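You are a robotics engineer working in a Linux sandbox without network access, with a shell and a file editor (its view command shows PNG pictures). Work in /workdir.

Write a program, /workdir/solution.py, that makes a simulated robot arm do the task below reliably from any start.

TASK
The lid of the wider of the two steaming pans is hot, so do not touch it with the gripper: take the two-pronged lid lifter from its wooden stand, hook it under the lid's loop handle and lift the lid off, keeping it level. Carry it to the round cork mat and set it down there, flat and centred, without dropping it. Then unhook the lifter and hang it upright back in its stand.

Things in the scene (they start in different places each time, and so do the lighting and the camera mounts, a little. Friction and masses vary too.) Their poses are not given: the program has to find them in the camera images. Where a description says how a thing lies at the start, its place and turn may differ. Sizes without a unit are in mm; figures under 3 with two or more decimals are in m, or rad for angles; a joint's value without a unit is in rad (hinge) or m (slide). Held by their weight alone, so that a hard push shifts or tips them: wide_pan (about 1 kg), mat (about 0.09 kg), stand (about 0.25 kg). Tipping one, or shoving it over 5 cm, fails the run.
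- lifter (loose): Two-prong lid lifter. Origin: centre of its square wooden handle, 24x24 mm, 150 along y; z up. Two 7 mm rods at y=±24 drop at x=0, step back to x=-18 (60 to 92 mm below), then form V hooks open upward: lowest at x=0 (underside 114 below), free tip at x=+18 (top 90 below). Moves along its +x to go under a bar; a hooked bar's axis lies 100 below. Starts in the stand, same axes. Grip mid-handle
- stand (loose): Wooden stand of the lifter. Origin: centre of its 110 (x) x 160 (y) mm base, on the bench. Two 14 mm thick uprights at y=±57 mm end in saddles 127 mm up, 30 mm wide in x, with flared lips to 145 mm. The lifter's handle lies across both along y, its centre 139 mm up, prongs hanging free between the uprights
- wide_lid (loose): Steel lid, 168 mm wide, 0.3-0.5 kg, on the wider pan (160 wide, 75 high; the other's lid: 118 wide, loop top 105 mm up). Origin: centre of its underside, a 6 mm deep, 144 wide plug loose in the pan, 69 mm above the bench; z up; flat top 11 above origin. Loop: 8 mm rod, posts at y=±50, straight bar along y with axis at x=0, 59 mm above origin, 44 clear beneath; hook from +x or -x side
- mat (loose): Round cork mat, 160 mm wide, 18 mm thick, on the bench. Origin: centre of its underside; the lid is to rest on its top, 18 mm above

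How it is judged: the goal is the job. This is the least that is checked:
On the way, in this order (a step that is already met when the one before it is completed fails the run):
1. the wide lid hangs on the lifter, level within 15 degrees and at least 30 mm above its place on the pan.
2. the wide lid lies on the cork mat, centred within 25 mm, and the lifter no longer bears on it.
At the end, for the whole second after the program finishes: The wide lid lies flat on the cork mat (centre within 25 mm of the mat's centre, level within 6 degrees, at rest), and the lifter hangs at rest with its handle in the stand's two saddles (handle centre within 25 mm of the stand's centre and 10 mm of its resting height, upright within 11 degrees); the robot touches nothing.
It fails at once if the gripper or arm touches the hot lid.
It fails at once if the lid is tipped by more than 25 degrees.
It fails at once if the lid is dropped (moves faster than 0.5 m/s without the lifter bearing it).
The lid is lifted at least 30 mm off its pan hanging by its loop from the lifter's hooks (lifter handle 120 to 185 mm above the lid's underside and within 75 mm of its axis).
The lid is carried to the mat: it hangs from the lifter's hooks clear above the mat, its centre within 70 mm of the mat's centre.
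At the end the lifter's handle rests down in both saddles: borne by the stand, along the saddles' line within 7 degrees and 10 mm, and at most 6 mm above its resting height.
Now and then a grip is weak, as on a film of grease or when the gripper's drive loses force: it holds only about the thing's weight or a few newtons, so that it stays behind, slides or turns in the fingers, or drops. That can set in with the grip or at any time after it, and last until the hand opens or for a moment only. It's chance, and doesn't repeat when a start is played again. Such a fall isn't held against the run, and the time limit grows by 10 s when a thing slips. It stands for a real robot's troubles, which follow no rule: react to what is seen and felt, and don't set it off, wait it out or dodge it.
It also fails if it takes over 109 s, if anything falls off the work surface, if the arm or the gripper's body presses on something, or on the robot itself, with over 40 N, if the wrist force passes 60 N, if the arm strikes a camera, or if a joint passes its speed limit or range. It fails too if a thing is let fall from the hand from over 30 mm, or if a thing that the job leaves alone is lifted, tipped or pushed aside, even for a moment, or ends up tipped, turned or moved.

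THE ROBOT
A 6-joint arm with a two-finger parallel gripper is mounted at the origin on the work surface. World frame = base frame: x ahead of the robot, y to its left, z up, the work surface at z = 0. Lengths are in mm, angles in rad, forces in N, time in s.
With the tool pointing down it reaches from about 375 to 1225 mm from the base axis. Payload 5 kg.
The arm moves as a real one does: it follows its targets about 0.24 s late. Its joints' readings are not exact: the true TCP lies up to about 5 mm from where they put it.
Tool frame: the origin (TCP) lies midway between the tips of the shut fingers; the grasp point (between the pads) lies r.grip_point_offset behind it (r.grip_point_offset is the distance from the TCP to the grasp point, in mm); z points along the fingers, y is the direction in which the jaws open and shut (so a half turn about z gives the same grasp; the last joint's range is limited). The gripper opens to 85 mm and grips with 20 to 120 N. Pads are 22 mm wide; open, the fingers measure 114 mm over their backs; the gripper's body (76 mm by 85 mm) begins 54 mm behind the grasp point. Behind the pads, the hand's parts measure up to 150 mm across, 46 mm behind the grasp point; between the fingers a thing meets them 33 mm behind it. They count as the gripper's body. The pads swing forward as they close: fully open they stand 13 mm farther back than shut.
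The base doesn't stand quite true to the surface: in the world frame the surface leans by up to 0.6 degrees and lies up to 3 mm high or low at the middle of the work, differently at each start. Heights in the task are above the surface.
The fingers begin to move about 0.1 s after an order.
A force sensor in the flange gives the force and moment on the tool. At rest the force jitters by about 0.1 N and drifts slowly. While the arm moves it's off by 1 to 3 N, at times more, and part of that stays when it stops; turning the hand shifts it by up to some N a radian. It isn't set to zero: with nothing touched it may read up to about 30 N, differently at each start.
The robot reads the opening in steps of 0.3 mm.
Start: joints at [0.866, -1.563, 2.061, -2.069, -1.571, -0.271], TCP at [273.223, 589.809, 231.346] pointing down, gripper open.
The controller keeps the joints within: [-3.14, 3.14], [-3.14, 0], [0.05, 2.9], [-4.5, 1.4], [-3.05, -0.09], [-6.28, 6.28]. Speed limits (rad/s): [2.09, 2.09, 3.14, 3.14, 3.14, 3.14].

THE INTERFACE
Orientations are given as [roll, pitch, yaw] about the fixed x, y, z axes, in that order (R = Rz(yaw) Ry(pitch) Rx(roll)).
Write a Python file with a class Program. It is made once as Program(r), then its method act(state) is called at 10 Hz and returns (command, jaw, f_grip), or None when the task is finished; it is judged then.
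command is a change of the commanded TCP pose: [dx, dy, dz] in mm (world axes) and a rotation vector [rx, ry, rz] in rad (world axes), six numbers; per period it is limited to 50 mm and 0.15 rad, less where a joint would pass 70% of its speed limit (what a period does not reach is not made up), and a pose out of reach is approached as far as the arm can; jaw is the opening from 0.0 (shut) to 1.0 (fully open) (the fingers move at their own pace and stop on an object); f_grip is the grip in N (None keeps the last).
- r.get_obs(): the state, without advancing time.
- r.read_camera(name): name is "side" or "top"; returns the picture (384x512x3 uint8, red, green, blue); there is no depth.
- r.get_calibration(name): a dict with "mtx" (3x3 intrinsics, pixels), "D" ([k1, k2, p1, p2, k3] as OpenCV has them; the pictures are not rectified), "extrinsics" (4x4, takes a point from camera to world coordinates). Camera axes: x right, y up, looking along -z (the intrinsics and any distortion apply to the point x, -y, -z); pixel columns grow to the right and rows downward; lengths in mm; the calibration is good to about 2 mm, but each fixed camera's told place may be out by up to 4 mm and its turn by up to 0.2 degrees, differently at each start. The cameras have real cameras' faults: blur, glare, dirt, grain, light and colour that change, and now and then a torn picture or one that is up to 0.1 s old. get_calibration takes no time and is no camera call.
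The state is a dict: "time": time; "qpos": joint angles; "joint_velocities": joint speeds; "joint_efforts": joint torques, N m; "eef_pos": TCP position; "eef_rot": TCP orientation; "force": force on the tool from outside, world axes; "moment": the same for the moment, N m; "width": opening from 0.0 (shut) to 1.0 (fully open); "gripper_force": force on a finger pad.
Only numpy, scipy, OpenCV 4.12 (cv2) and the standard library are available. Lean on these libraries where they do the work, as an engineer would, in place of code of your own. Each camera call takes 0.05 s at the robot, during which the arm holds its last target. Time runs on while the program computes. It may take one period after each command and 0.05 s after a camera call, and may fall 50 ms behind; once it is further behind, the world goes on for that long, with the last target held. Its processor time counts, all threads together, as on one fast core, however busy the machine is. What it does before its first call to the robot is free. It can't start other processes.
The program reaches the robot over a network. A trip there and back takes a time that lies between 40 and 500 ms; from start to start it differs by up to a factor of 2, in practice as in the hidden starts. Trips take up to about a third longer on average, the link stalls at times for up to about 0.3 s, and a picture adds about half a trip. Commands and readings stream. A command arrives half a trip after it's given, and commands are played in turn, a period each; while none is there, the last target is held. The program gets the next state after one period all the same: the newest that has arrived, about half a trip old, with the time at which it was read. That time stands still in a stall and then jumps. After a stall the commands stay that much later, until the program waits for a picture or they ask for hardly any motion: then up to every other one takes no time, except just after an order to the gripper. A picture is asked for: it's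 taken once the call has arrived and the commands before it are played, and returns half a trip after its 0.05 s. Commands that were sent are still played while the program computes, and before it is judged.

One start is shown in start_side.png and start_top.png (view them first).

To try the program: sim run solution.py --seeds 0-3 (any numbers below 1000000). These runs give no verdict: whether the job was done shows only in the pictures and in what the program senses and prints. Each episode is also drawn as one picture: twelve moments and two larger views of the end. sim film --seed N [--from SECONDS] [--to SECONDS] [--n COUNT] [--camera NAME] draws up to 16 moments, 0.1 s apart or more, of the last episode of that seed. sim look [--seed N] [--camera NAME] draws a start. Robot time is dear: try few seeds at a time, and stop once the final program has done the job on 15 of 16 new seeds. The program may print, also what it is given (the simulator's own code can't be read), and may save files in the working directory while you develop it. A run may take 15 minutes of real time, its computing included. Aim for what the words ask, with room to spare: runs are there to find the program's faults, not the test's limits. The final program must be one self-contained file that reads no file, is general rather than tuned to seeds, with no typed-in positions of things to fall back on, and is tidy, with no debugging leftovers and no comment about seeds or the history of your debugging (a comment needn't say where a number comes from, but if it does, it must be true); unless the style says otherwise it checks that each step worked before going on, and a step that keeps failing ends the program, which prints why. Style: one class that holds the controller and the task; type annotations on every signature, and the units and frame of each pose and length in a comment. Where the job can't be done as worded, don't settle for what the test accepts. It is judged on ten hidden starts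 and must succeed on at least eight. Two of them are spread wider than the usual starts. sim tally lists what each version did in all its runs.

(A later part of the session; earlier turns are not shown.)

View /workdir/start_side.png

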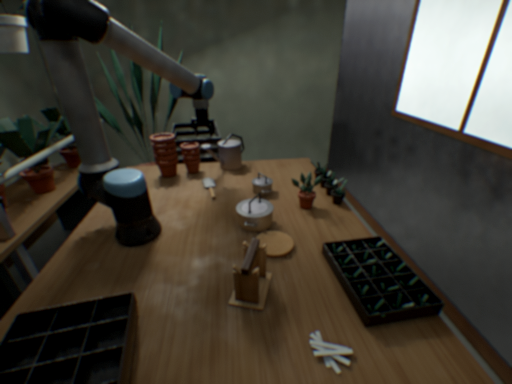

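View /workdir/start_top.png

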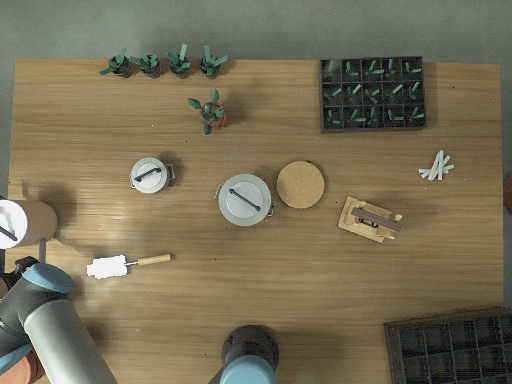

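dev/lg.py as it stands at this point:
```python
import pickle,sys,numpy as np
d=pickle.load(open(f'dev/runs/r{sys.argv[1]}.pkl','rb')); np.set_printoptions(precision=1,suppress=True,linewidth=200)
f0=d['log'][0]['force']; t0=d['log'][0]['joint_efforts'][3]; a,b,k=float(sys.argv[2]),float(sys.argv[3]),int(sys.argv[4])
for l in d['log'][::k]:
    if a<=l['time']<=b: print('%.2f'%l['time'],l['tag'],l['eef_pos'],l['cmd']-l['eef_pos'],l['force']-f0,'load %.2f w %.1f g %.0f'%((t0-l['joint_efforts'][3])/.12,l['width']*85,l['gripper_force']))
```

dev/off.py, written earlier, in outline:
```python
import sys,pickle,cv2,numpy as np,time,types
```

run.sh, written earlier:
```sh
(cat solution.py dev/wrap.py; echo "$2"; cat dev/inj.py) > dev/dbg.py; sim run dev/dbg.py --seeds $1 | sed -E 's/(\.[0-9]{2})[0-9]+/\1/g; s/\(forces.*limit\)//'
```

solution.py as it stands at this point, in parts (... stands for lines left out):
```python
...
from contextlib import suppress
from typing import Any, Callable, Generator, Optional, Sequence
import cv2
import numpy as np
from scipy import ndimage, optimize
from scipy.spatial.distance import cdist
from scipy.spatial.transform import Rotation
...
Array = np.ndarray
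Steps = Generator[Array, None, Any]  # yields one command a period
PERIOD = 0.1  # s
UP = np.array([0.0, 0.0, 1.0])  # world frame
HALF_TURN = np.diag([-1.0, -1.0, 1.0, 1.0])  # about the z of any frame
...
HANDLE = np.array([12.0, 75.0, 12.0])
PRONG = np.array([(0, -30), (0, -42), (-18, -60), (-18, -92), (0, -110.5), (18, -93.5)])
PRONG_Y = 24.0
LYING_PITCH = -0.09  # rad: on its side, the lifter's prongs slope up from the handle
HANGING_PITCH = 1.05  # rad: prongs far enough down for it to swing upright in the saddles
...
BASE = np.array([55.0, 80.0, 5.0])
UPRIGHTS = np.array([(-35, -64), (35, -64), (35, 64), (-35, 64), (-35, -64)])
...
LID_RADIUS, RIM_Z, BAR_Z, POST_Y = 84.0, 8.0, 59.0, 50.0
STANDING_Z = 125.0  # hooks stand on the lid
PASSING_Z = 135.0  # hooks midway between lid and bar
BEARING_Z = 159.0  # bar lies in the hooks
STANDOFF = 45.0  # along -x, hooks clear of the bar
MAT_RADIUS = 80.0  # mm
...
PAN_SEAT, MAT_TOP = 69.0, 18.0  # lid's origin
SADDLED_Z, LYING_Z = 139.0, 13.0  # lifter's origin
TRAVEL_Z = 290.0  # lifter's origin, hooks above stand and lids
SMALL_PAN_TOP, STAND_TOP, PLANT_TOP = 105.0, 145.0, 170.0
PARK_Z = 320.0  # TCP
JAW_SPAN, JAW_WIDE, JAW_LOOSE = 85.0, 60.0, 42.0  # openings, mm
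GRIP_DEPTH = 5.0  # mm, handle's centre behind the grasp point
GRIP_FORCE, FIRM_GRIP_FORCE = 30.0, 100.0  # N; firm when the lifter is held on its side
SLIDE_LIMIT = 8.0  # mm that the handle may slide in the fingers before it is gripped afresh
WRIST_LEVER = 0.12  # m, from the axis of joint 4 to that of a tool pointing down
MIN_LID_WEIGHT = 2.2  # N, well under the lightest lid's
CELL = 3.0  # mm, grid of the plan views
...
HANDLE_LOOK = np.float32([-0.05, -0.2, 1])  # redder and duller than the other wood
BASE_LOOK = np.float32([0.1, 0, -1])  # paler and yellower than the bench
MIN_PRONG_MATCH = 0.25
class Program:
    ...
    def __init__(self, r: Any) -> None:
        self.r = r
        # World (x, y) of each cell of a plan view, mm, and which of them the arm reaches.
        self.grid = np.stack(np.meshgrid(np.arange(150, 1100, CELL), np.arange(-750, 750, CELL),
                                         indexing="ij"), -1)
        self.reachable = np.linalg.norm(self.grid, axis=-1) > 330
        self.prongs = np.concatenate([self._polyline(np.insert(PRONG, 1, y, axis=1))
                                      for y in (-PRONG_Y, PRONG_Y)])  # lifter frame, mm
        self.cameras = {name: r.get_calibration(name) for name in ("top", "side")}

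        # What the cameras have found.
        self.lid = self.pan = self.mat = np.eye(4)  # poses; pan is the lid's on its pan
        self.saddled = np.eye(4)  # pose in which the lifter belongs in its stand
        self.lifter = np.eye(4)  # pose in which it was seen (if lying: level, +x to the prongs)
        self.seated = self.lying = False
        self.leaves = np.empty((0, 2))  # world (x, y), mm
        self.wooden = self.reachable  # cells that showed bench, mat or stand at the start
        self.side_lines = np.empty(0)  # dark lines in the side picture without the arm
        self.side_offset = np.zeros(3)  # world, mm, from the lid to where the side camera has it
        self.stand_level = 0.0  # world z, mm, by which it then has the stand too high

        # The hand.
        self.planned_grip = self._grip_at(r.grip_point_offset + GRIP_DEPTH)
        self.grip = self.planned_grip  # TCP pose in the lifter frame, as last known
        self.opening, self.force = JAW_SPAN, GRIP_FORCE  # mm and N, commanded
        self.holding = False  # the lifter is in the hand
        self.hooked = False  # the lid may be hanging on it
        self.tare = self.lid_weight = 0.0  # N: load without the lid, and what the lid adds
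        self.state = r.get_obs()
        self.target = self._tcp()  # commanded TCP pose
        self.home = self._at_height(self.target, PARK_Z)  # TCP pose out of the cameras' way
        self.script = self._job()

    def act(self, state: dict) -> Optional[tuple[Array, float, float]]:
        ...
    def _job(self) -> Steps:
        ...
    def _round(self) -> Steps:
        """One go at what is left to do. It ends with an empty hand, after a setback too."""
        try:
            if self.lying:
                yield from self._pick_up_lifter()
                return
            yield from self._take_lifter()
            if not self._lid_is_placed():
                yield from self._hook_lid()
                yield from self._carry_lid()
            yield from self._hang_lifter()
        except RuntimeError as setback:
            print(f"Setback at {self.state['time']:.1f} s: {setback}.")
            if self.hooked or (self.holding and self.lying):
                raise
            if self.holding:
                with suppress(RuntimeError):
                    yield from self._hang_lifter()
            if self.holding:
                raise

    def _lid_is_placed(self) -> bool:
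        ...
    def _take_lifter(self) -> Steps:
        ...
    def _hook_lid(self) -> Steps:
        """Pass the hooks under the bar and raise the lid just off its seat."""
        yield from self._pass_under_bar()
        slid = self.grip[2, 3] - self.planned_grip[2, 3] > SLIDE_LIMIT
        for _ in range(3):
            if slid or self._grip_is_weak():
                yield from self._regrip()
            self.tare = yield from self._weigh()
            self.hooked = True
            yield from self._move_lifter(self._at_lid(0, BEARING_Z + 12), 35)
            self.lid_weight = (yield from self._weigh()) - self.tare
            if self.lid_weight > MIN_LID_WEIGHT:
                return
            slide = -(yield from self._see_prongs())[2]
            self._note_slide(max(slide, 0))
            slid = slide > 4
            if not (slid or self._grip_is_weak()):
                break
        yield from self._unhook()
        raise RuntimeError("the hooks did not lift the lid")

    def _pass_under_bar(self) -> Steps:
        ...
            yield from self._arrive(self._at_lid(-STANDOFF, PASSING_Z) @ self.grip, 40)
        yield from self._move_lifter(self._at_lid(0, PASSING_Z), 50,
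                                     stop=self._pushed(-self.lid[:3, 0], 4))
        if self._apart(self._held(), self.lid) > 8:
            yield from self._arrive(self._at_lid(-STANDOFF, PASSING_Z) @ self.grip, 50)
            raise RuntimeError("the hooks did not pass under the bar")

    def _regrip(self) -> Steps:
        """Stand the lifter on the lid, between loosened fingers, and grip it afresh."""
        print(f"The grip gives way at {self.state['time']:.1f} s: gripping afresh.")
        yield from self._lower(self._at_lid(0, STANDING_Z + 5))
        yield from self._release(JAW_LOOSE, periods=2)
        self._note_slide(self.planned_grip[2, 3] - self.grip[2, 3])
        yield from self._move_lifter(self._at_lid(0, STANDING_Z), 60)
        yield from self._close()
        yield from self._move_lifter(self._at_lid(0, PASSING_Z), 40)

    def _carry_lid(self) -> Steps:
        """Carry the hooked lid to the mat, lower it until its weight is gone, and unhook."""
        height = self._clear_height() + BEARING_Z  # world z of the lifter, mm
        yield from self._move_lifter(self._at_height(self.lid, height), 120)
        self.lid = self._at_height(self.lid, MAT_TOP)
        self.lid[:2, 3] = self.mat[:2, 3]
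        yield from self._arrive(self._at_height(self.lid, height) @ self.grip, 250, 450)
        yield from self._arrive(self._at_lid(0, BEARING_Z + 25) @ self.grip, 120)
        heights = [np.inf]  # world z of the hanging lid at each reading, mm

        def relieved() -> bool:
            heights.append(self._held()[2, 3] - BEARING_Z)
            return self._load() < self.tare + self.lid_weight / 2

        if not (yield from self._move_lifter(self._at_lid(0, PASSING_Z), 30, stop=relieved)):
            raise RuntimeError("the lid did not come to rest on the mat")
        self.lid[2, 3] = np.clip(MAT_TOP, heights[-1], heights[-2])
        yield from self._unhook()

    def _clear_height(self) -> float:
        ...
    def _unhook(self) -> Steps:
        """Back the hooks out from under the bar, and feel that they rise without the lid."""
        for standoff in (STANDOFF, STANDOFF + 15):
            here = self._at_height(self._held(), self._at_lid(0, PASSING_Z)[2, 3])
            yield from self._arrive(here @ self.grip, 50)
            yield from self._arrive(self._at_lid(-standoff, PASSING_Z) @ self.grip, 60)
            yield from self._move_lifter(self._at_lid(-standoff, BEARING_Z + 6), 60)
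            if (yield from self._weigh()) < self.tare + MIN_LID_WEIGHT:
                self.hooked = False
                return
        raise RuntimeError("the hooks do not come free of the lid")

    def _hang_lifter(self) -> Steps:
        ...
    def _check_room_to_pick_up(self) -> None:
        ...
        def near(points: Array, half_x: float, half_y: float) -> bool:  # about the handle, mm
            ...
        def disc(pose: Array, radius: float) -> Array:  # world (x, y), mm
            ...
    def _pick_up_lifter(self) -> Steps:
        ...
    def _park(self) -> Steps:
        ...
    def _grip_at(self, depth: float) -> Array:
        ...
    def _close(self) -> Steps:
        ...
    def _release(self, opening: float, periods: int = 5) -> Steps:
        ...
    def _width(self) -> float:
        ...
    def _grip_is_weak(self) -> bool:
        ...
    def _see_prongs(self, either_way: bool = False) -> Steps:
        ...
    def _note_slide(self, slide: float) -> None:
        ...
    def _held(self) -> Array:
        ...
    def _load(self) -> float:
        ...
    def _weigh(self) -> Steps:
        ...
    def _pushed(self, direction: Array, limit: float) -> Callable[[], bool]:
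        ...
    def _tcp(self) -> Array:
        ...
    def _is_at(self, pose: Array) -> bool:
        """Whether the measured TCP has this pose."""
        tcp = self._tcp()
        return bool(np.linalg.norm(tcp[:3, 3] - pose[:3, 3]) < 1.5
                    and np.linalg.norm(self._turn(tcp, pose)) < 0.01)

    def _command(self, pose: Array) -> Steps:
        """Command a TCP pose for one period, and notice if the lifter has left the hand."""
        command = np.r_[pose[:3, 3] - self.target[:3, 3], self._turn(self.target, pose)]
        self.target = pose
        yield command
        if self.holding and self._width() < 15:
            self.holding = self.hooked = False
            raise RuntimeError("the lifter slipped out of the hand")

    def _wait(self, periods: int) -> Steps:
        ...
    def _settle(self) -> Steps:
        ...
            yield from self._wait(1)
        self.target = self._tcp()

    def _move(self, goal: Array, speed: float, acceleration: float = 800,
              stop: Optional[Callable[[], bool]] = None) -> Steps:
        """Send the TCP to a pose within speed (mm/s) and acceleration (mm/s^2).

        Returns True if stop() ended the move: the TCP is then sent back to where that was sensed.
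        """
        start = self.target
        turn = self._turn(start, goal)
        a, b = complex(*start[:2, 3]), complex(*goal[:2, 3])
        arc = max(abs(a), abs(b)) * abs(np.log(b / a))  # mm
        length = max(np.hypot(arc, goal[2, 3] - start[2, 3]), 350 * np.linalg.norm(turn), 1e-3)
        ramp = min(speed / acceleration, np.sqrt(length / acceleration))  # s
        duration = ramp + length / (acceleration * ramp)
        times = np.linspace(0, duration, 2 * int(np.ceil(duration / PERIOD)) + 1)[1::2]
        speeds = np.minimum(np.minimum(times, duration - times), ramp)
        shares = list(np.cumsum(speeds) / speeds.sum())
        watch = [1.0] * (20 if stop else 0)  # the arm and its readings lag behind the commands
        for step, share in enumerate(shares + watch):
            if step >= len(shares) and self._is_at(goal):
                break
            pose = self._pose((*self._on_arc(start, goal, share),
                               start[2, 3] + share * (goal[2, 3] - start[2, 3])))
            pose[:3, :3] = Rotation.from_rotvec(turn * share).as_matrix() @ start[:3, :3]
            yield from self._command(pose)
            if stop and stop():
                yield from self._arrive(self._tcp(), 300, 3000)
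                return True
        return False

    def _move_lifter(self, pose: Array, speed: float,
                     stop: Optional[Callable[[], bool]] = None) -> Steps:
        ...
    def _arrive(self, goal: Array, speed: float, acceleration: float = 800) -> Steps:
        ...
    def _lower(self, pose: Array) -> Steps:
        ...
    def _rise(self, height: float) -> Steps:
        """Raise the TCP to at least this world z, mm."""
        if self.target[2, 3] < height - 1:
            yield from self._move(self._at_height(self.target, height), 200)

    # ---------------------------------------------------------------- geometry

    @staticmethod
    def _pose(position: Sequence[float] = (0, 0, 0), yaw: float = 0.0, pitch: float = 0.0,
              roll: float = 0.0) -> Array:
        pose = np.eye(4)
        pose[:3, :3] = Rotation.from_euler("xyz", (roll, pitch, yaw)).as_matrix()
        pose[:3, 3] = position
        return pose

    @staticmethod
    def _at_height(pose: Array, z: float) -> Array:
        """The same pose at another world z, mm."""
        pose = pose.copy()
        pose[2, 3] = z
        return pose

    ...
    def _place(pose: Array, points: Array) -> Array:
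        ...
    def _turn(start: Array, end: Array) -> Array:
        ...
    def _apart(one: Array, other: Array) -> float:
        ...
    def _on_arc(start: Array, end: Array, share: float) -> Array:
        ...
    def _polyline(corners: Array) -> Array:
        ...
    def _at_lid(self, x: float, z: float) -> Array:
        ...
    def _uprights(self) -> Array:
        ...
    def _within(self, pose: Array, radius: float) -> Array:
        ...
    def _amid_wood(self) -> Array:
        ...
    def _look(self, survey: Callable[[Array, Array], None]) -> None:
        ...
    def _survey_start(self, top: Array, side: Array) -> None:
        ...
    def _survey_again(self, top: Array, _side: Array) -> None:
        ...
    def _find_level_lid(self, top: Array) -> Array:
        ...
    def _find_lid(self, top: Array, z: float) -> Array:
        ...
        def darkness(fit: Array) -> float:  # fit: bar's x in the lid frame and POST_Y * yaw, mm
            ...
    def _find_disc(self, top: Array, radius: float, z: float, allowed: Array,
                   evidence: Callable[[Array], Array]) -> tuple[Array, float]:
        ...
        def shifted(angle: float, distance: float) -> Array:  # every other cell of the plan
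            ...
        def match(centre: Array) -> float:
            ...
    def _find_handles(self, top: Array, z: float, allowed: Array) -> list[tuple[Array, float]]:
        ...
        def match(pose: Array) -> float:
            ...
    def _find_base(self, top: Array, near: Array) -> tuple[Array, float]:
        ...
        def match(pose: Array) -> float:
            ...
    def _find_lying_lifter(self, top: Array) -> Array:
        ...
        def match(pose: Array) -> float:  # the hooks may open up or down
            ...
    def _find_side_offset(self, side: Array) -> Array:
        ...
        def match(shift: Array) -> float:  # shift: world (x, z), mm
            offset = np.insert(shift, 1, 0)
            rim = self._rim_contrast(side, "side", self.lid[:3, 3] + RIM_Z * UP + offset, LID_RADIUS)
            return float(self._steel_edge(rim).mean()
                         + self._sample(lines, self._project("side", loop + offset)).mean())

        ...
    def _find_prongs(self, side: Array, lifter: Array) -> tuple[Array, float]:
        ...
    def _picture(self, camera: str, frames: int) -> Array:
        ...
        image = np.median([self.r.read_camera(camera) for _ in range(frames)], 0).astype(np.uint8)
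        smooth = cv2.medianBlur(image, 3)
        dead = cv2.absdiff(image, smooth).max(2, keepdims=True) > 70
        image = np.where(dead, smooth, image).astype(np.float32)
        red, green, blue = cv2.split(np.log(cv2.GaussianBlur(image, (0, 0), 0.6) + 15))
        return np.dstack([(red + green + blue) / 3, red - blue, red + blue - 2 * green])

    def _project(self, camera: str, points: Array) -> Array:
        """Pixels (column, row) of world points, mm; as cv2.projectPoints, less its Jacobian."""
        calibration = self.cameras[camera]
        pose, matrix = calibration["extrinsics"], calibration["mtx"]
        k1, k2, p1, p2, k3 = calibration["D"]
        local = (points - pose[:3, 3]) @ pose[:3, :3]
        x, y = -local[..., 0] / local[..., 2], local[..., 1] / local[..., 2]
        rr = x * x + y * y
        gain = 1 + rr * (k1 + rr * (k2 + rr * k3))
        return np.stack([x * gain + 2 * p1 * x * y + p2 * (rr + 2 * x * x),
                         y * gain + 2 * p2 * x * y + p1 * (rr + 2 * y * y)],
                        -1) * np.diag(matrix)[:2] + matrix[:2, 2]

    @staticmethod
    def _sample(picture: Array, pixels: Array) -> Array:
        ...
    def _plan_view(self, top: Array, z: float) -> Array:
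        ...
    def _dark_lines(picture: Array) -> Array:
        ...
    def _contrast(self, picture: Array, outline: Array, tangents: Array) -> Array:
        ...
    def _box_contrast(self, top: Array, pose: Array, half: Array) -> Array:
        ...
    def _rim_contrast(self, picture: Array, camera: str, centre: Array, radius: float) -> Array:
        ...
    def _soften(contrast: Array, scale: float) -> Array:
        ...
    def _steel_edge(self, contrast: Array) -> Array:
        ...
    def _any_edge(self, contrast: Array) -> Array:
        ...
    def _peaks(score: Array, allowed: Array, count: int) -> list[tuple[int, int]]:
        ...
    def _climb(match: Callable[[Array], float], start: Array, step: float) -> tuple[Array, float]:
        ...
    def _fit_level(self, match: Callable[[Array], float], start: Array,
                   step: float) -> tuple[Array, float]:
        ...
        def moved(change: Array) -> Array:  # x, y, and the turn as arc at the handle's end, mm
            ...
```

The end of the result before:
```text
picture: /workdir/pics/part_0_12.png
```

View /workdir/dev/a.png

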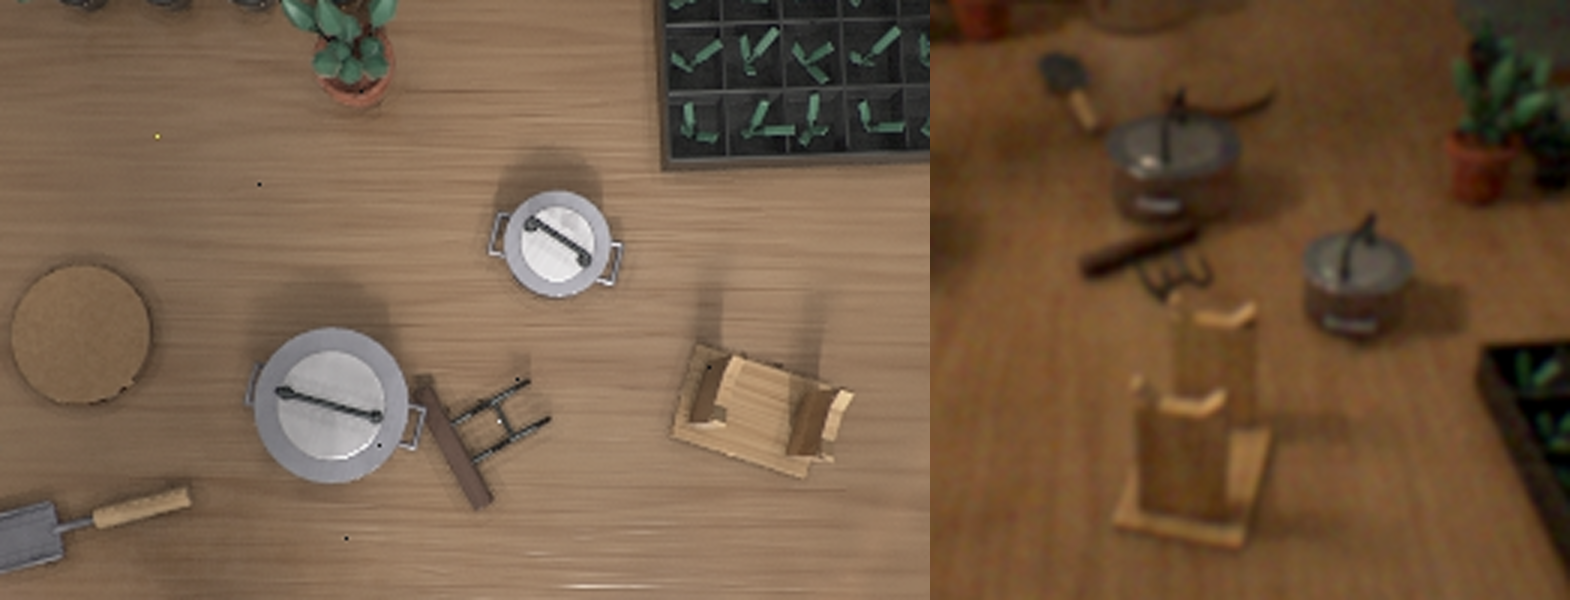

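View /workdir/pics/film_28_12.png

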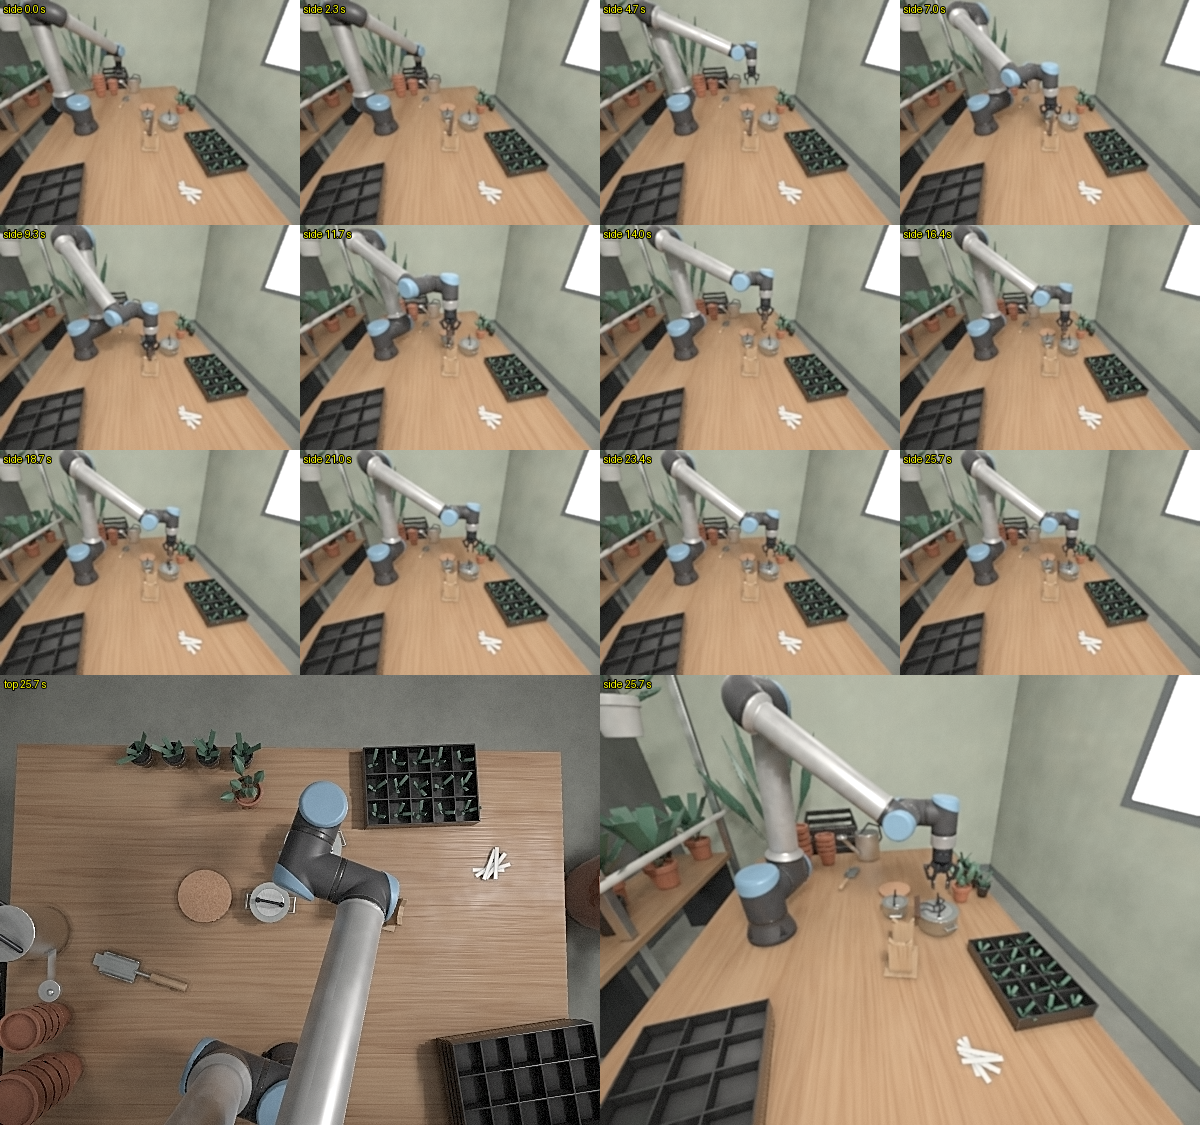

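```bash
cd /workdir; python3 - <<'E'
s=open('solution.py').read()
a=s.index("        yield from self._pass_under_bar()"); b=s.index("        yield from self._unhook()\n        raise RuntimeError(\"the hooks did not lift")
s=s[:a]+'''        yield from self._pass_under_bar()
        self.hooked = True
        unsure = self.grip[2, 3] - self.planned_grip[2, 3] > SLIDE_LIMIT  # of the grip
        for _ in range(3):
            if unsure or self._grip_is_weak():
                yield from self._regrip()
            self.tare = yield from self._weigh()
            unsure = yield from self._move_lifter(self._at_lid(0, BEARING_Z + 12), 30,
                                                  stop=self._grip_is_weak)
            if not unsure:
                self.lid_weight = (yield from self._weigh()) - self.tare
                unsure = self._grip_is_weak()
                if self.lid_weight > MIN_LID_WEIGHT and not unsure:
                    return
            slide = -(yield from self._see_prongs())[2]
            self._note_slide(max(slide, 0))
            unsure = unsure or slide > 4
            if not unsure:
                break
'''+s[b:]
s=s.replace("""            if self.hooked or (self.holding and self.lying):
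                raise
            if self.holding:
                with suppress(RuntimeError):
                    yield from self._hang_lifter()
            if self.holding:
                raise
""","""            if self.holding and not (self.hooked or self.lying):
                with suppress(RuntimeError):
                    yield from self._hang_lifter()
            if self.holding:
                raise
""")
s=s.replace("""It ends with an empty hand, after a setback too.\"\"\"
""","""A setback ends the job only if the hand stays full.\"\"\"
        self.hooked = False
""")
s=s.replace("self.holding = self.hooked = False","self.holding = False")
s=s.replace("# the lid may be hanging on it","# its hooks are under the lid's bar")
open('solution.py','w').write(s)
E
sh dev/run.sh 4 "START=lambda s:'pass_under' in s.tag and s.target[1,3]>-215; LEN=4; OPEN=25"
sh dev/run.sh 12 "START=lambda s:s.hooked and s.tag.endswith('hook_lid'); LEN=100; OPEN=23.87"; python3 dev/lg.py 27 18 27 2
```

```text
seed 4: ran (97.66 s, 2.04 s of it while the program computed)
  peaks : {'wrist_N': 10.75, 'joint_speed': 0.55}
  printed:
    log /workdir/dev/runs/r26.pkl
    The grip is weak at 10.0 s: gripping afresh.
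    prongs 14.8 [-2  0  2]
    INJECT 15.81 [ 471.18 -308.93  266.07]
    Setback at 16.7 s: the lifter slipped out of the hand.
    survey 20.3 lid-mat [ -77.79 -297.01   69.  ] lifter [519.76 -26.27  13.  ] [ 0.29 -0.96] False True
    survey 48.8 lid-mat [ -77.79 -297.01   69.  ] lifter [ 467.58 -328.32  139.  ] [ 0.95 -0.31] True False
    prongs 59.6 [-1  0  3]
    prongs 62.6 [-3  0  4]
    unhook at lid z 18.0 weight 3.90 t 76.6
    prongs 85.8 [-1  0 -1]
    survey 94.2 lid-mat [-1.85 -0.11 18.  ] lifter [ 466.53 -328.    139.  ] [-0.96  0.29] True False
    Done: the lid lies on the mat and the lifter hangs in its stand.
seed 4 drawn, picture: /workdir/pics/film_29_4.png
1 run
seed 12: ran (51.93 s, 0.92 s of it while the program computed)
  peaks : {'wrist_N': 8.11, 'joint_speed': 0.34}
  printed:
    log /workdir/dev/runs/r27.pkl
    prongs 11.5 [4 0 3]
    prongs 13.9 [1 0 2]
    INJECT 18.18 [672.73 -60.3  178.66]
    prongs 19.4 [  4   0 -13]
    The grip gives way at 19.4 s: gripping afresh.
    unhook at lid z 17.7 weight 4.65 t 32.6
    prongs 40.3 [2 0 1]
    survey 48.6 lid-mat [ 0.69 -0.2  18.  ] lifter [ 498.21 -247.59  139.  ] [ 0.98 -0.22] True False
    Done: the lid lies on the mat and the lifter hangs in its stand.
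seed 12 drawn, picture: /workdir/pics/film_30_12.png
1 run
18.18 round/hook_lid [672.7 -60.3 178.7] [ 0.2 -0.1  3. ] [-1.7 -0.1 -2.3] load 2.15 w 23.5 g 31
18.38 round/hook_lid [672.8 -60.3 178.8] [ 0.2 -0.1  8.4] [-1.4 -0.4 -2.3] load 1.75 w 23.5 g 31
18.58 round/hook_lid [672.8 -60.3 181.7] [ 0.2 -0.1 11. ] [-1.2 -1.  -2.1] load 1.76 w 23.5 g 31
18.78 round/hook_lid/arrive [672.9 -60.3 186.8] [0. 0. 3.] [-0.6  0.4 -1. ] load 0.63 w 24.0 g 1
18.98 round/hook_lid/arrive/settle [673.  -60.4 191.7] [-0.2  0.1 -7.6] [ 0.2 -0.  -0.1] load 2.64 w 24.0 g 0
19.18 round/hook_lid/arrive/settle [673.  -60.4 188.8] [-0.2  0.1 -4.7] [-1.2  0.4  1.4] load -2.18 w 24.0 g 1
19.38 round/hook_lid/arrive/settle [672.9 -60.4 185.4] [-0.2  0.1 -1.3] [-0.2  0.1  3. ] load -2.94 w 24.0 g 1
20.23 round/hook_lid/regrip/lower [672.9 -60.4 184.3] [-0.   0.   1.7] [-0.6  0.3  2.7] load -2.74 w 24.0 g 1
20.43 round/hook_lid/regrip/lower [672.8 -60.3 184.6] [ 0.2 -0.1  2.3] [-0.7  0.1 -1.1] load 1.41 w 24.0 g 1
20.62 round/hook_lid/regrip/lower [672.8 -60.3 185.8] [ 0.2 -0.1  1.1] [-1.1  0.5 -1.9] load 1.87 w 24.0 g 1
20.82 round/hook_lid/regrip/release [672.8 -60.3 186.5] [ 0.1 -0.   0.4] [-0.7  0.  -2.2] load 1.92 w 24.0 g 1
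21.02 round/hook_lid/regrip [673.  -60.4 186.8] [ 0.   0.  -8.2] [-1.2  0.1 -0.4] load -0.34 w 39.6 g 0
21.23 round/hook_lid/regrip [673.  -60.4 185.3] [ -0.1   0.  -15. ] [-1.  -0.7  0.5] load 0.88 w 42.0 g 0
21.43 round/hook_lid/regrip/close/settle [673.  -60.4 178.3] [-0.  0. -8.] [-1.4 -0.1  1. ] load -0.02 w 42.0 g 0
21.62 round/hook_lid/regrip/close/settle [672.9 -60.4 172.5] [ 0.  -0.  -2.2] [-1.  -1.   0.2] load -0.74 w 42.0 g 0
21.82 round/hook_lid/regrip/close [672.9 -60.4 170.8] [ 0.   0.  -0.5] [-1.6  0.   1.2] load -0.34 w 42.0 g 0
22.02 round/hook_lid/regrip/close [672.9 -60.4 170.4] [ 0.   0.  -0.1] [-1.4  0.2  0.6] load 0.42 w 40.7 g 0
22.23 round/hook_lid/regrip/close [673.  -60.4 170.4] [-0.1  0.  -0.1] [-1.1  0.1  1.4] load -1.08 w 23.5 g 35
22.43 round/hook_lid/regrip [673.  -60.4 170.4] [-0.1  0.   3.2] [-0.8  0.5  1.5] load -1.25 w 23.5 g 35
22.62 round/hook_lid/regrip [673.  -60.4 170.6] [-0.   0.   9.7] [-1.2 -0.  -1.7] load -0.23 w 23.5 g 35
22.82 round/hook_lid/weigh/settle [672.7 -60.3 174. ] [ 0.2 -0.1  6.3] [-0.9 -0.3 -2.8] load 1.72 w 23.5 g 35
23.02 round/hook_lid/weigh/settle [672.8 -60.3 178.4] [ 0.1 -0.   1.9] [-1.3 -0.4 -1.8] load 2.73 w 23.5 g 35
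23.23 round/hook_lid/weigh [672.8 -60.3 179.7] [ 0.1 -0.   0.6] [-1.2 -0.3 -2.9] load 2.47 w 23.5 g 35
23.43 round/hook_lid/weigh [672.8 -60.3 180. ] [ 0.2 -0.1  0.3] [-1.2 -0.8 -2.6] load 2.20 w 23.5 g 35
23.62 round/hook_lid [672.8 -60.3 180.1] [ 0.2 -0.1  5.8] [-0.8 -1.  -2.7] load 2.31 w 23.5 g 35
23.82 round/hook_lid [672.7 -60.3 181.4] [ 0.2 -0.1 10. ] [-0.4 -0.1 -3.4] load 1.46 w 23.5 g 35
24.02 round/hook_lid [672.8 -60.3 185.7] [ 0.2 -0.1 11.2] [-1.3 -0.3 -3.1] load 2.11 w 23.5 g 35
24.23 round/hook_lid [672.8 -60.3 191. ] [ 0.2 -0.1 11.5] [-1.5 -0.3 -2.4] load 2.24 w 23.5 g 35
24.43 round/hook_lid [672.8 -60.3 196.5] [ 0.1 -0.  11.5] [-1.3 -0.9 -2.5] load 2.11 w 23.5 g 35
24.62 round/hook_lid [672.8 -60.3 202. ] [ 0.2 -0.  11.6] [-0.4  0.1 -1.7] load 2.26 w 23.5 g 35
24.82 round/hook_lid [672.5 -60.2 207.1] [ 0.4 -0.2  9.2] [-1.4 -0.3 -7.3] load 7.82 w 23.5 g 34
25.02 round/hook_lid [672.5 -60.2 212.4] [ 0.4 -0.2  3.9] [-0.7 -1.1 -7.5] load 7.27 w 23.5 g 34
25.23 round/hook_lid [672.5 -60.2 214.9] [ 0.4 -0.2  1.4] [-1.7 -0.4 -7.6] load 7.18 w 23.5 g 34
25.43 round/hook_lid/weigh [672.5 -60.2 215.4] [ 0.5 -0.2  0.9] [-1.5 -0.6 -8.4] load 6.77 w 23.5 g 34
25.62 round/hook_lid/weigh [672.5 -60.2 215.6] [ 0.5 -0.2  0.7] [-1.2 -0.2 -8. ] load 6.89 w 23.5 g 34
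25.82 round/carry_lid [672.5 -60.2 215.6] [ 0.5 -0.2 14.3] [-1.7 -0.3 -8.1] load 6.93 w 23.5 g 34
26.02 round/carry_lid [672.4 -60.2 217.4] [ 0.6 -0.2 34.4] [-0.7  0.1 -8.6] load 4.73 w 23.5 g 34
26.21 round/carry_lid [672.5 -60.2 228.6] [ 0.5 -0.2 36.7] [-0.2 -1.1 -7.6] load 5.78 w 23.5 g 34
26.43 round/carry_lid/arrive [672.7 -60.3 249. ] [-1.1  8.5 16.3] [-0.5  0.3 -7.8] load 8.29 w 23.5 g 34
26.62 round/carry_lid/arrive [672.5 -59.1 260.7] [-5.5 32.9  4.6] [-0.8 -1.2 -5.5] load 7.66 w 23.5 g 34
26.82 round/carry_lid/arrive [671.  -49.8 263.7] [-13.6  65.3   1.6] [-1.  -1.5 -7.3] load 6.50 w 23.5 g 34
```

```bash
cd /workdir; sim film --seed 4 --from 26 --to 45 --n 16 --camera side; python3 dev/lg.py 26 9 13 2; python3 dev/lg.py 26 24 45 4; python3 -c "
import pickle,numpy as np
d=pickle.load(open('dev/runs/r26.pkl','rb')); q=np.array([l['qpos'] for l in d['log']]); print(q.min(0).round(2),q.max(0).round(2))"
```

```text
picture: /workdir/pics/part_1_4.png
9.12 round/take_lifter/close [ 464.1 -329.1  115.5] [-0.1  0.1 -0.2] [ 1.6 -0.7  2.4] load -2.16 w 23.5 g 30
9.32 round/take_lifter/arrive [ 464.1 -329.1  115.5] [-0.1  0.1  2.3] [ 1.3 -0.9  2.2] load -2.05 w 23.5 g 30
9.53 round/take_lifter/arrive [ 464.1 -329.   115.4] [-0.1  0.1  7.9] [ 1.8 -1.6  1.2] load -2.91 w 23.7 g 16
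9.72 round/take_lifter/arrive/settle [ 464.  -328.8  117. ] [ 0.1 -0.1  6.3] [ 1.3 -0.5 -2.3] load 0.40 w 23.7 g 15
9.93 round/take_lifter/arrive/settle [ 464.  -328.9  121. ] [ 0.1 -0.1  2.3] [ 0.9  0.4 -1. ] load 2.34 w 23.7 g 13
10.13 round/take_lifter/release [ 464.  -328.9  122.7] [ 0.  -0.1  0.6] [ 0.9 -0.2 -1.9] load 1.31 w 23.7 g 16
10.32 round/take_lifter/release [ 464.  -328.9  123.1] [ 0.1 -0.1  0.2] [ 1.   0.  -1.8] load 1.15 w 23.7 g 16
10.53 round/take_lifter/release [ 464.  -328.9  123.3] [-0. -0.  0.] [ 0.5 -0.2  0.4] load -0.07 w 44.3 g 0
10.73 round/take_lifter [ 464.  -328.9  123.3] [-0. -0. -8.] [ 0.8 -0.2  0.5] load -0.15 w 60.0 g 0
10.93 round/take_lifter [ 464.1 -329.   122.7] [-0.1  0.  -7.4] [0.7 0.6 0. ] load 1.19 w 60.0 g 0
11.12 round/take_lifter [ 464.  -328.9  118.1] [ 0.  -0.  -2.8] [ 0.4 -0.1  0.4] load -0.94 w 60.0 g 0
11.32 round/take_lifter/close/settle [ 464.  -328.9  116. ] [ 0.  -0.  -0.7] [0.6 0.1 0.1] load -0.60 w 60.0 g 0
11.53 round/take_lifter/close [ 464.  -328.9  115.4] [ 0.  -0.  -0.1] [0.7 0.4 0.3] load -0.20 w 60.0 g 0
11.72 round/take_lifter/close [ 464.  -328.9  115.3] [-0.  0. -0.] [1.1 0.4 0.1] load -0.06 w 55.3 g 0
11.92 round/take_lifter/close [ 464.  -328.9  115.3] [-0. -0. -0.] [1.  0.4 0.5] load -0.07 w 25.6 g 0
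12.12 round/take_lifter/close [ 464.1 -329.   115.4] [-0.1  0.1 -0.1] [1.3 0.6 1.6] load -1.46 w 23.5 g 30
12.32 round/take_lifter/arrive [ 464.1 -329.   115.4] [-0.1  0.1  5.4] [1.3 0.5 1.6] load -1.64 w 23.5 g 30
12.51 round/take_lifter/arrive/settle [ 464.  -328.8  115.5] [ 0.1 -0.1  7.8] [ 1.6  0.4 -2.3] load 2.54 w 23.5 g 29
12.72 round/take_lifter/arrive/settle [ 463.9 -328.8  119. ] [ 0.1 -0.2  4.3] [ 1.3 -0.  -2.2] load 2.73 w 23.5 g 29
12.93 round/take_lifter/arrive/settle [ 463.9 -328.8  122.1] [ 0.1 -0.1  1.2] [ 0.3 -0.1 -2.3] load 2.70 w 23.5 g 29
24.16 round/pick_up_lifter [461.2 380.6 307.3] [  58.8 -153.1   -8.1] [ 2.7  1.1 -0.4] load -0.56 w 42.0 g 0
24.56 round/pick_up_lifter [517.9 236.7 299.8] [  16.4 -155.5   -8.1] [ 1.   1.8 -0.8] load -0.51 w 42.0 g 0
24.96 round/pick_up_lifter [534.6  91.3 292.4] [ -12.2 -106.    -5.8] [ 0.4 -1.  -1.3] load -0.48 w 42.0 g 0
25.36 round/pick_up_lifter/arrive [524.4  -5.4 287.2] [ -4.6 -20.9  -4.9] [1.4 0.1 0.7] load -0.22 w 42.0 g 0
25.76 round/pick_up_lifter/arrive [520.1 -25.2 281.8] [ -0.3  -1.2 -29.8] [ 0.4 -0.9  0.9] load 2.31 w 42.0 g 0
26.16 round/pick_up_lifter/arrive [520.1 -26.5 254.1] [ -0.2  -0.1 -43. ] [0.6 2.8 1.4] load 1.23 w 42.0 g 0
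26.56 round/pick_up_lifter/arrive [520.  -26.6 215.2] [ -0.2  -0.  -19.2] [-0.   3.2 -1.1] load -1.10 w 42.0 g 0
26.97 round/pick_up_lifter/arrive/settle [519.8 -26.6 197.6] [ 0.  -0.  -1.6] [-0.5  4.8 -0.2] load -0.21 w 42.0 g 0
27.36 round/pick_up_lifter [519.9 -26.6 196.1] [-0.   0.  -3.7] [0.3 5.4 1.3] load 0.85 w 42.0 g 0
27.76 round/pick_up_lifter [520.1 -26.7 189.9] [ -0.2   0.1 -45. ] [-0.9  4.7 -0. ] load 4.06 w 42.0 g 0
28.16 round/pick_up_lifter [520.2 -26.7 148.5] [ -0.4   0.1 -42.5] [-0.8  5.3 -0.5] load 1.30 w 42.0 g 0
28.56 round/pick_up_lifter [519.9 -26.6 110.9] [-0.   0.  -4.9] [-0.5  5.   0.4] load -1.92 w 42.0 g 0
28.97 round/pick_up_lifter [519.9 -26.6 106.2] [ 0.  -0.  -8.2] [-0.8  5.   0.1] load 0.51 w 42.0 g 0
29.36 round/pick_up_lifter [519.9 -26.6  98.7] [ -0.1   0.  -17.9] [-0.6  5.   0. ] load 1.24 w 42.0 g 0
29.76 round/pick_up_lifter [519.9 -26.6  82.1] [ -0.1   0.  -18.6] [-0.4  4.   0.2] load 0.99 w 42.0 g 0
30.16 round/pick_up_lifter [519.9 -26.6  64.9] [ -0.1   0.  -18.7] [-0.4  5.2  0.1] load 0.81 w 42.0 g 0
30.55 round/pick_up_lifter [519.9 -26.6  48.1] [ -0.1   0.  -19. ] [-0.9  5.5 -0.2] load 0.84 w 42.0 g 0
30.96 round/pick_up_lifter [519.9 -26.6  30.5] [-0.1  0.  -9.5] [-0.5  4.6 -0.7] load 0.71 w 42.0 g 0
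31.36 round/pick_up_lifter/lower [519.8 -26.6  21.6] [ 0.  -0.  -0.6] [-0.2  4.6  0.2] load 0.28 w 42.0 g 0
31.76 round/pick_up_lifter/lower [519.9 -26.6  20.6] [-0.   0.  -4.9] [-0.5  4.8 -0.2] load 1.16 w 42.0 g 0
32.16 round/pick_up_lifter/lower [519.9 -26.6  16.1] [-0.   0.  -5.7] [-1.1  4.5 -0.6] load 0.77 w 42.0 g 0
32.56 round/pick_up_lifter/lower [519.9 -26.6  10.8] [-0.   0.  -1.8] [-0.   4.6 -0.4] load 0.16 w 42.0 g 0
32.96 round/pick_up_lifter/close [519.9 -26.6   9.1] [-0.   0.  -0.1] [-0.5  4.7  0.5] load 0.85 w 42.0 g 0
33.36 round/pick_up_lifter/close [520.3 -26.8   9.4] [-0.4  0.2 -0.4] [-1.3  5.9  8.7] load -5.21 w 21.4 g 98
33.76 round/pick_up_lifter [519.7 -26.5  10.4] [ 0.2 -0.1 50.9] [-0.   5.1 -3.2] load 0.19 w 21.4 g 98
34.16 round/pick_up_lifter [520.3 -26.7  50. ] [-0.4  0.1 88. ] [-0.2  4.5 -2. ] load 8.96 w 21.4 g 98
34.56 round/pick_up_lifter [520.3 -26.7  95.1] [ -0.4   0.1 119.4] [-0.5  4.  -3. ] load 2.74 w 21.4 g 98
34.97 round/pick_up_lifter [520.7 -26.9 171. ] [ -0.8   0.3 111.3] [ 0.8  3.7 -3.8] load 4.21 w 21.4 g 98
35.35 round/pick_up_lifter [520.7 -26.9 244. ] [  1.1 -29.2  42. ] [-0.9  4.  -4.2] load 6.57 w 21.4 g 98
35.75 round/pick_up_lifter [520.4 -31.8 282.8] [  -7.7 -145.2    3.2] [-0.3  6.6 -2.4] load 5.99 w 21.4 g 98
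36.16 round/pick_up_lifter [ 521.3 -104.2  285.6] [ -45.8 -192.6    0.4] [-0.4  4.  -3. ] load 3.46 w 21.4 g 98
36.55 round/pick_up_lifter/arrive [ 500.  -229.4  285.8] [-38.  -96.1   0.2] [ 1.   1.2 -2.2] load 2.74 w 21.4 g 98
36.95 round/pick_up_lifter/arrive [ 468.3 -312.4  285.8] [ -7.1 -12.9   0.7] [ 0.7 -0.9 -1.7] load 1.40 w 21.4 g 98
37.27 round/pick_up_lifter/arrive [ 462.2 -324.1  285.7] [-2.  -0.9  1.4] [-0.3  0.6 -1.7] load -6.91 w 21.4 g 98
37.75 round/pick_up_lifter/arrive [ 460.4 -324.8  285.6] [-1.3  0.1  2.1] [ 3.  -0.9 -1. ] load -7.91 w 21.4 g 98
38.17 round/pick_up_lifter/arrive [ 459.1 -324.3  286.3] [-0.5 -0.2  1.7] [ 3.1 -1.4 -1.6] load -18.58 w 21.4 g 98
38.56 round/pick_up_lifter/arrive/settle [ 458.5 -324.2  287.1] [ 0.2 -0.3  1. ] [ 4.6 -0.6 -1.6] load -20.21 w 21.4 g 98
38.96 round/pick_up_lifter/arrive/settle [ 458.6 -324.5  287.8] [ 0.  -0.1  0.3] [ 4.3 -1.3 -2.9] load -30.83 w 21.4 g 98
39.35 round/pick_up_lifter/lower [ 458.6 -324.5  287.8] [ -0.   -0.  -26.4] [ 4.6 -1.  -1.4] load -31.41 w 21.4 g 98
39.76 round/pick_up_lifter/lower [ 458.8 -324.6  263.5] [ -0.1   0.1 -51.3] [ 4.  -0.4 -1.4] load -31.17 w 21.4 g 98
40.17 round/pick_up_lifter/lower [ 458.8 -324.7  215. ] [ -0.2   0.1 -50.4] [ 4.9 -1.2 -1.4] load -32.21 w 21.4 g 98
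40.56 round/pick_up_lifter/lower [ 458.6 -324.5  171.7] [ -0.   -0.  -14.7] [ 5.8 -2.1 -1.9] load -34.33 w 21.4 g 98
40.94 round/pick_up_lifter/lower [ 458.6 -324.5  158.7] [ 0. -0. -7.] [ 5.5 -0.9 -1.1] load -32.43 w 21.4 g 98
41.37 round/pick_up_lifter/lower [ 458.6 -324.5  152.6] [ 0.  -0.  -3.6] [ 5.5 -1.8 -1.2] load -32.32 w 21.4 g 98
41.76 round/pick_up_lifter/release [ 458.6 -324.5  149.2] [ 0.  -0.  -0.2] [ 5.2 -1.9 -1.2] load -32.32 w 21.4 g 98
42.16 round/pick_up_lifter [ 458.6 -324.5  148.9] [ 2.8 -0.9  1.8] [ 5.1 -2.1  0.5] load -31.34 w 55.5 g 0
42.56 round/pick_up_lifter [ 461.2 -325.2  150.6] [ 43.5 -12.6  26.2] [ 4.5 -1.3 -1. ] load -32.67 w 60.0 g 1
42.95 round/pick_up_lifter [ 494.4 -335.2  170.6] [20.3 -5.5 17.2] [ 4.4 -2.1  1.4] load -28.94 w 60.0 g 0
43.35 round/pick_up_lifter [ 513.9 -340.5  185.4] [-14.5   4.   29.9] [ 4.4 -1.4 -0.1] load -21.18 w 60.0 g 0
43.76 round/pick_up_lifter [ 502.5 -337.3  209. ] [-20.    5.7  37.7] [ 5.6 -1.8 -0.6] load -18.85 w 60.0 g 0
44.16 round/pick_up_lifter [ 485.7 -332.6  239.9] [-19.2   5.7  37.2] [ 4.4 -0.8  1.3] load -10.89 w 60.0 g 0
44.55 park/rise [ 469.9 -328.1  269.9] [-8.   2.6 18.8] [ 1.7 -0.4  0.6] load -8.18 w 60.0 g 0
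44.96 park/rise [ 462.5 -325.6  287.2] [-0.5  0.1 32.8] [ 1.2  0.6 -2.2] load -5.52 w 60.0 g 0
[-0.93 -1.94  1.63 -2.68 -1.96 -2.22] [ 0.87 -1.08  2.49 -0.98 -1.57 -0.27]
```

View /workdir/pics/part_1_4.png

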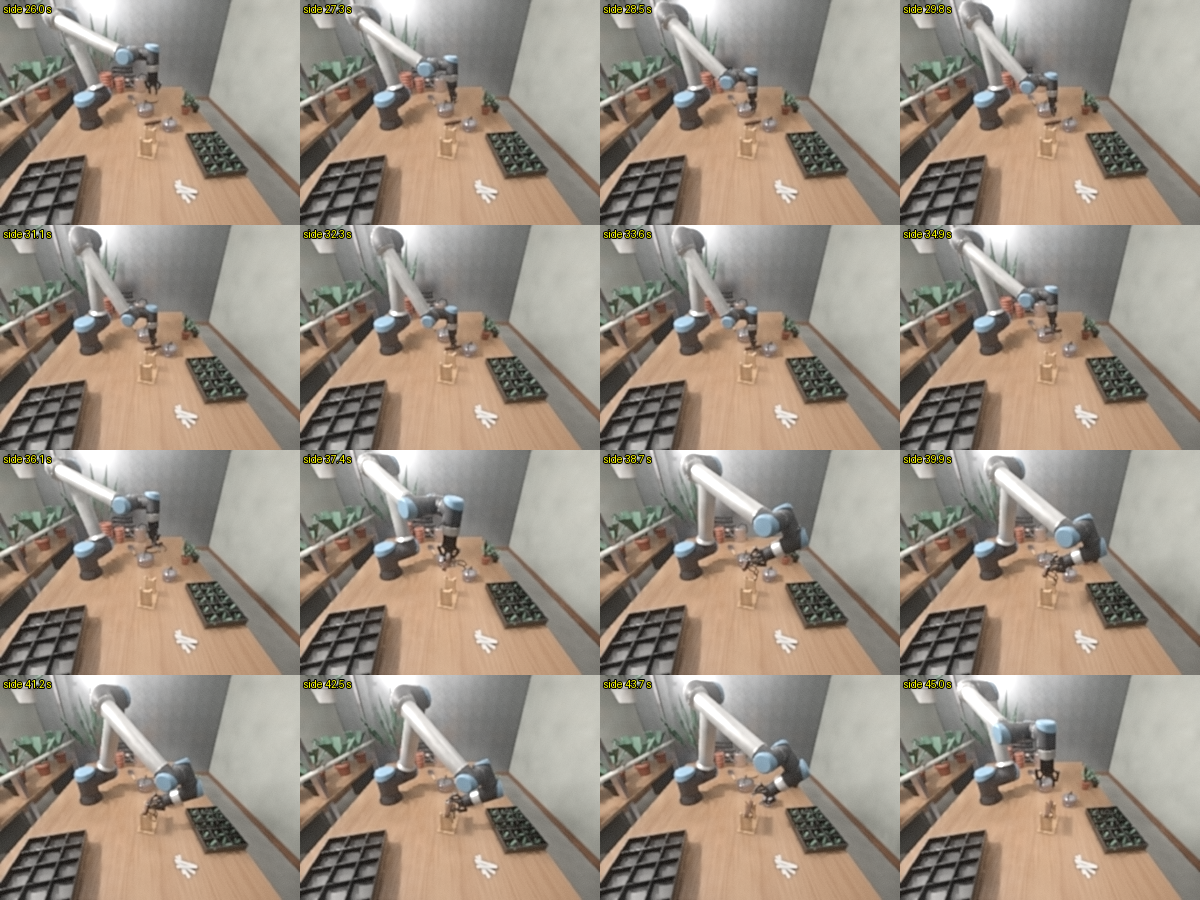

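```bash
cd /workdir; python3 - <<'E'
s=open('solution.py').read()
def rep(a,b):
    global s
    assert s.count(a)==1,a
    s=s.replace(a,b)
rep("""                yield from self._arrive(self._tcp(), 300, 3000)
""","""                sensed = self._tcp()
                back = self._at_height(sensed, max(sensed[2, 3], pose[2, 3]))
                yield from self._arrive(back, 300, 3000)
""")
rep("Returns True if stop() ended the move: the TCP is then sent back to where that was sensed.","Returns True if stop() ended the move. The TCP is then sent back to where that was\n        sensed, but never downward.")
rep("pose[:3, 3]) < 1.5","pose[:3, 3]) < 2")
a=s.index("        for _ in range(3):\n            if unsure"); b=s.index("        yield from self._unhook()\n        raise RuntimeError(\"the hooks did not lift")
s=s[:a]+'''        for _ in range(3):
            if unsure or self._grip_is_weak():
                yield from self._regrip(0)
            self.tare = yield from self._weigh()
            unsure = yield from self._move_lifter(self._at_lid(0, BEARING_Z + 12), 30,
                                                  stop=self._grip_is_weak)
            if not unsure:
                self.lid_weight = (yield from self._weigh()) - self.tare
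                if self.lid_weight > MIN_LID_WEIGHT and not self._grip_is_weak():
                    return
                unsure = self._grip_is_weak() or (yield from self._see_prongs())[2] < -4
            if not unsure:
                break
'''+s[b:]
a=s.index("    def _regrip("); b=s.index("    def _carry_lid")
s=s[:a]+'''    def _regrip(self, x: float) -> Steps:
        """Stand the lifter on the lid (at x of its frame, mm) and grip it afresh."""
        print(f"The grip gives way at {self.state['time']:.1f} s: gripping afresh.")
        self._note_slide(max(-(yield from self._see_prongs())[2], 0))
        yield from self._lower(self._at_lid(x, STANDING_Z + 5))
        yield from self._release(JAW_LOOSE, periods=2)  # the loose fingers keep it upright
        self._note_slide(self.planned_grip[2, 3] - self.grip[2, 3])
        yield from self._move_lifter(self._at_lid(x, STANDING_Z), 60)
        yield from self._close()
        yield from self._arrive(self._at_lid(x, PASSING_Z) @ self.grip, 40)

'''+s[b:]
rep("for standoff in (STANDOFF, STANDOFF + 15):","for standoff in (STANDOFF, STANDOFF + 5, STANDOFF + 15):")
rep("""            yield from self._move_lifter(self._at_lid(-standoff, BEARING_Z + 6), 60)
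            if (yield""","""            if (yield from self._move_lifter(self._at_lid(-standoff, BEARING_Z + 6), 40,
                                             stop=self._grip_is_weak)):
                yield from self._regrip(-standoff)
            elif (yield""")
a=s.index("    def _project("); b=s.index("    @staticmethod\n    def _sample")
s=s[:a]+'''    def _project(self, camera: str, points: Array) -> Array:
        """Pixels (column, row) of an array of world points, mm."""
        calibration = self.cameras[camera]
        pose = calibration["extrinsics"]
        local = (points.reshape(-1, 3) - pose[:3, 3]) @ pose[:3, :3] * (1, -1, -1)
        pixels, _ = cv2.projectPoints(local, np.zeros(3), np.zeros(3), calibration["mtx"],
                                      calibration["D"])
        return pixels.reshape(*points.shape[:-1], 2)

'''+s[b:]
rep("""            rim = self._rim_contrast(side, "side", self.lid[:3, 3] + RIM_Z * UP + offset, LID_RADIUS)
""","""            centre = self.lid[:3, 3] + RIM_Z * UP + offset
            rim = self._rim_contrast(side, "side", centre, LID_RADIUS)
""")
open('solution.py','w').write(s)
E
awk 'length>100{print FILENAME": "FNR}' solution.py; python3 dev/off2.py 13 17 20 24 | grep -v "^  "; python3 - <<'E'
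import sys; sys.path.insert(0,'dev'); from off import *
rd=lambda c:cv2.imread(f'dev/looks/{c}_1.png')[...,::-1].copy()
p=solution.Program(fake({c:d[c+'_cal'] for c in('top','side')},d['st'],rd)); t=time.time(); p._look(p._survey_start); print(time.time()-t)
S=p._picture('side',1); t=time.time(); p._find_prongs(S,p.saddled); print(time.time()-t)
E
```

```text
13 [9.92 4.99] [4.83 0.   0.75] 130.0 | lid [-3.54  1.74 18.  ] seated True lying False [ 424.63 -193.88  139.  ] -19.6 [5.36] [0.44] stand [-1.83  0.32] 0.56s
17 [14.22  7.78] [-2.32  0.    7.03] 130.0 | lid [ 2.94 -0.13 18.  ] seated True lying False [ 427.69 -233.86  139.  ] -16.9 [14.42] [0.63] stand [2.21 0.  ] 0.56s
20 [14.8   6.78] [-3.37  0.   -2.33] 130.0 | lid [ 13.43 222.74  69.  ] seated False lying True [ 553.28 -204.85   13.  ] -173.4 [6.35 5.73] [0.56 0.38 0.36 0.44 0.46] stand [-0.86 -2.68] 1.11s
20 the fallen lifter lies too close to something to be picked up [6.35 5.73] [0.56 0.38 0.36 0.44 0.46]
24 [14.02  6.86] [-0.38  0.    2.68] 130.0 | lid [ -77.75 -296.8    69.  ] seated False lying True [417.82   8.36  13.  ] -60.8 [9.07 5.79] [0.58 0.45 0.27 0.28 0.33] stand [0.47 2.72] 1.24s
24 the fallen lifter lies too close to something to be picked up [9.07 5.79] [0.58 0.45 0.27 0.28 0.33]
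0.9505295753479004
0.031289100646972656
```

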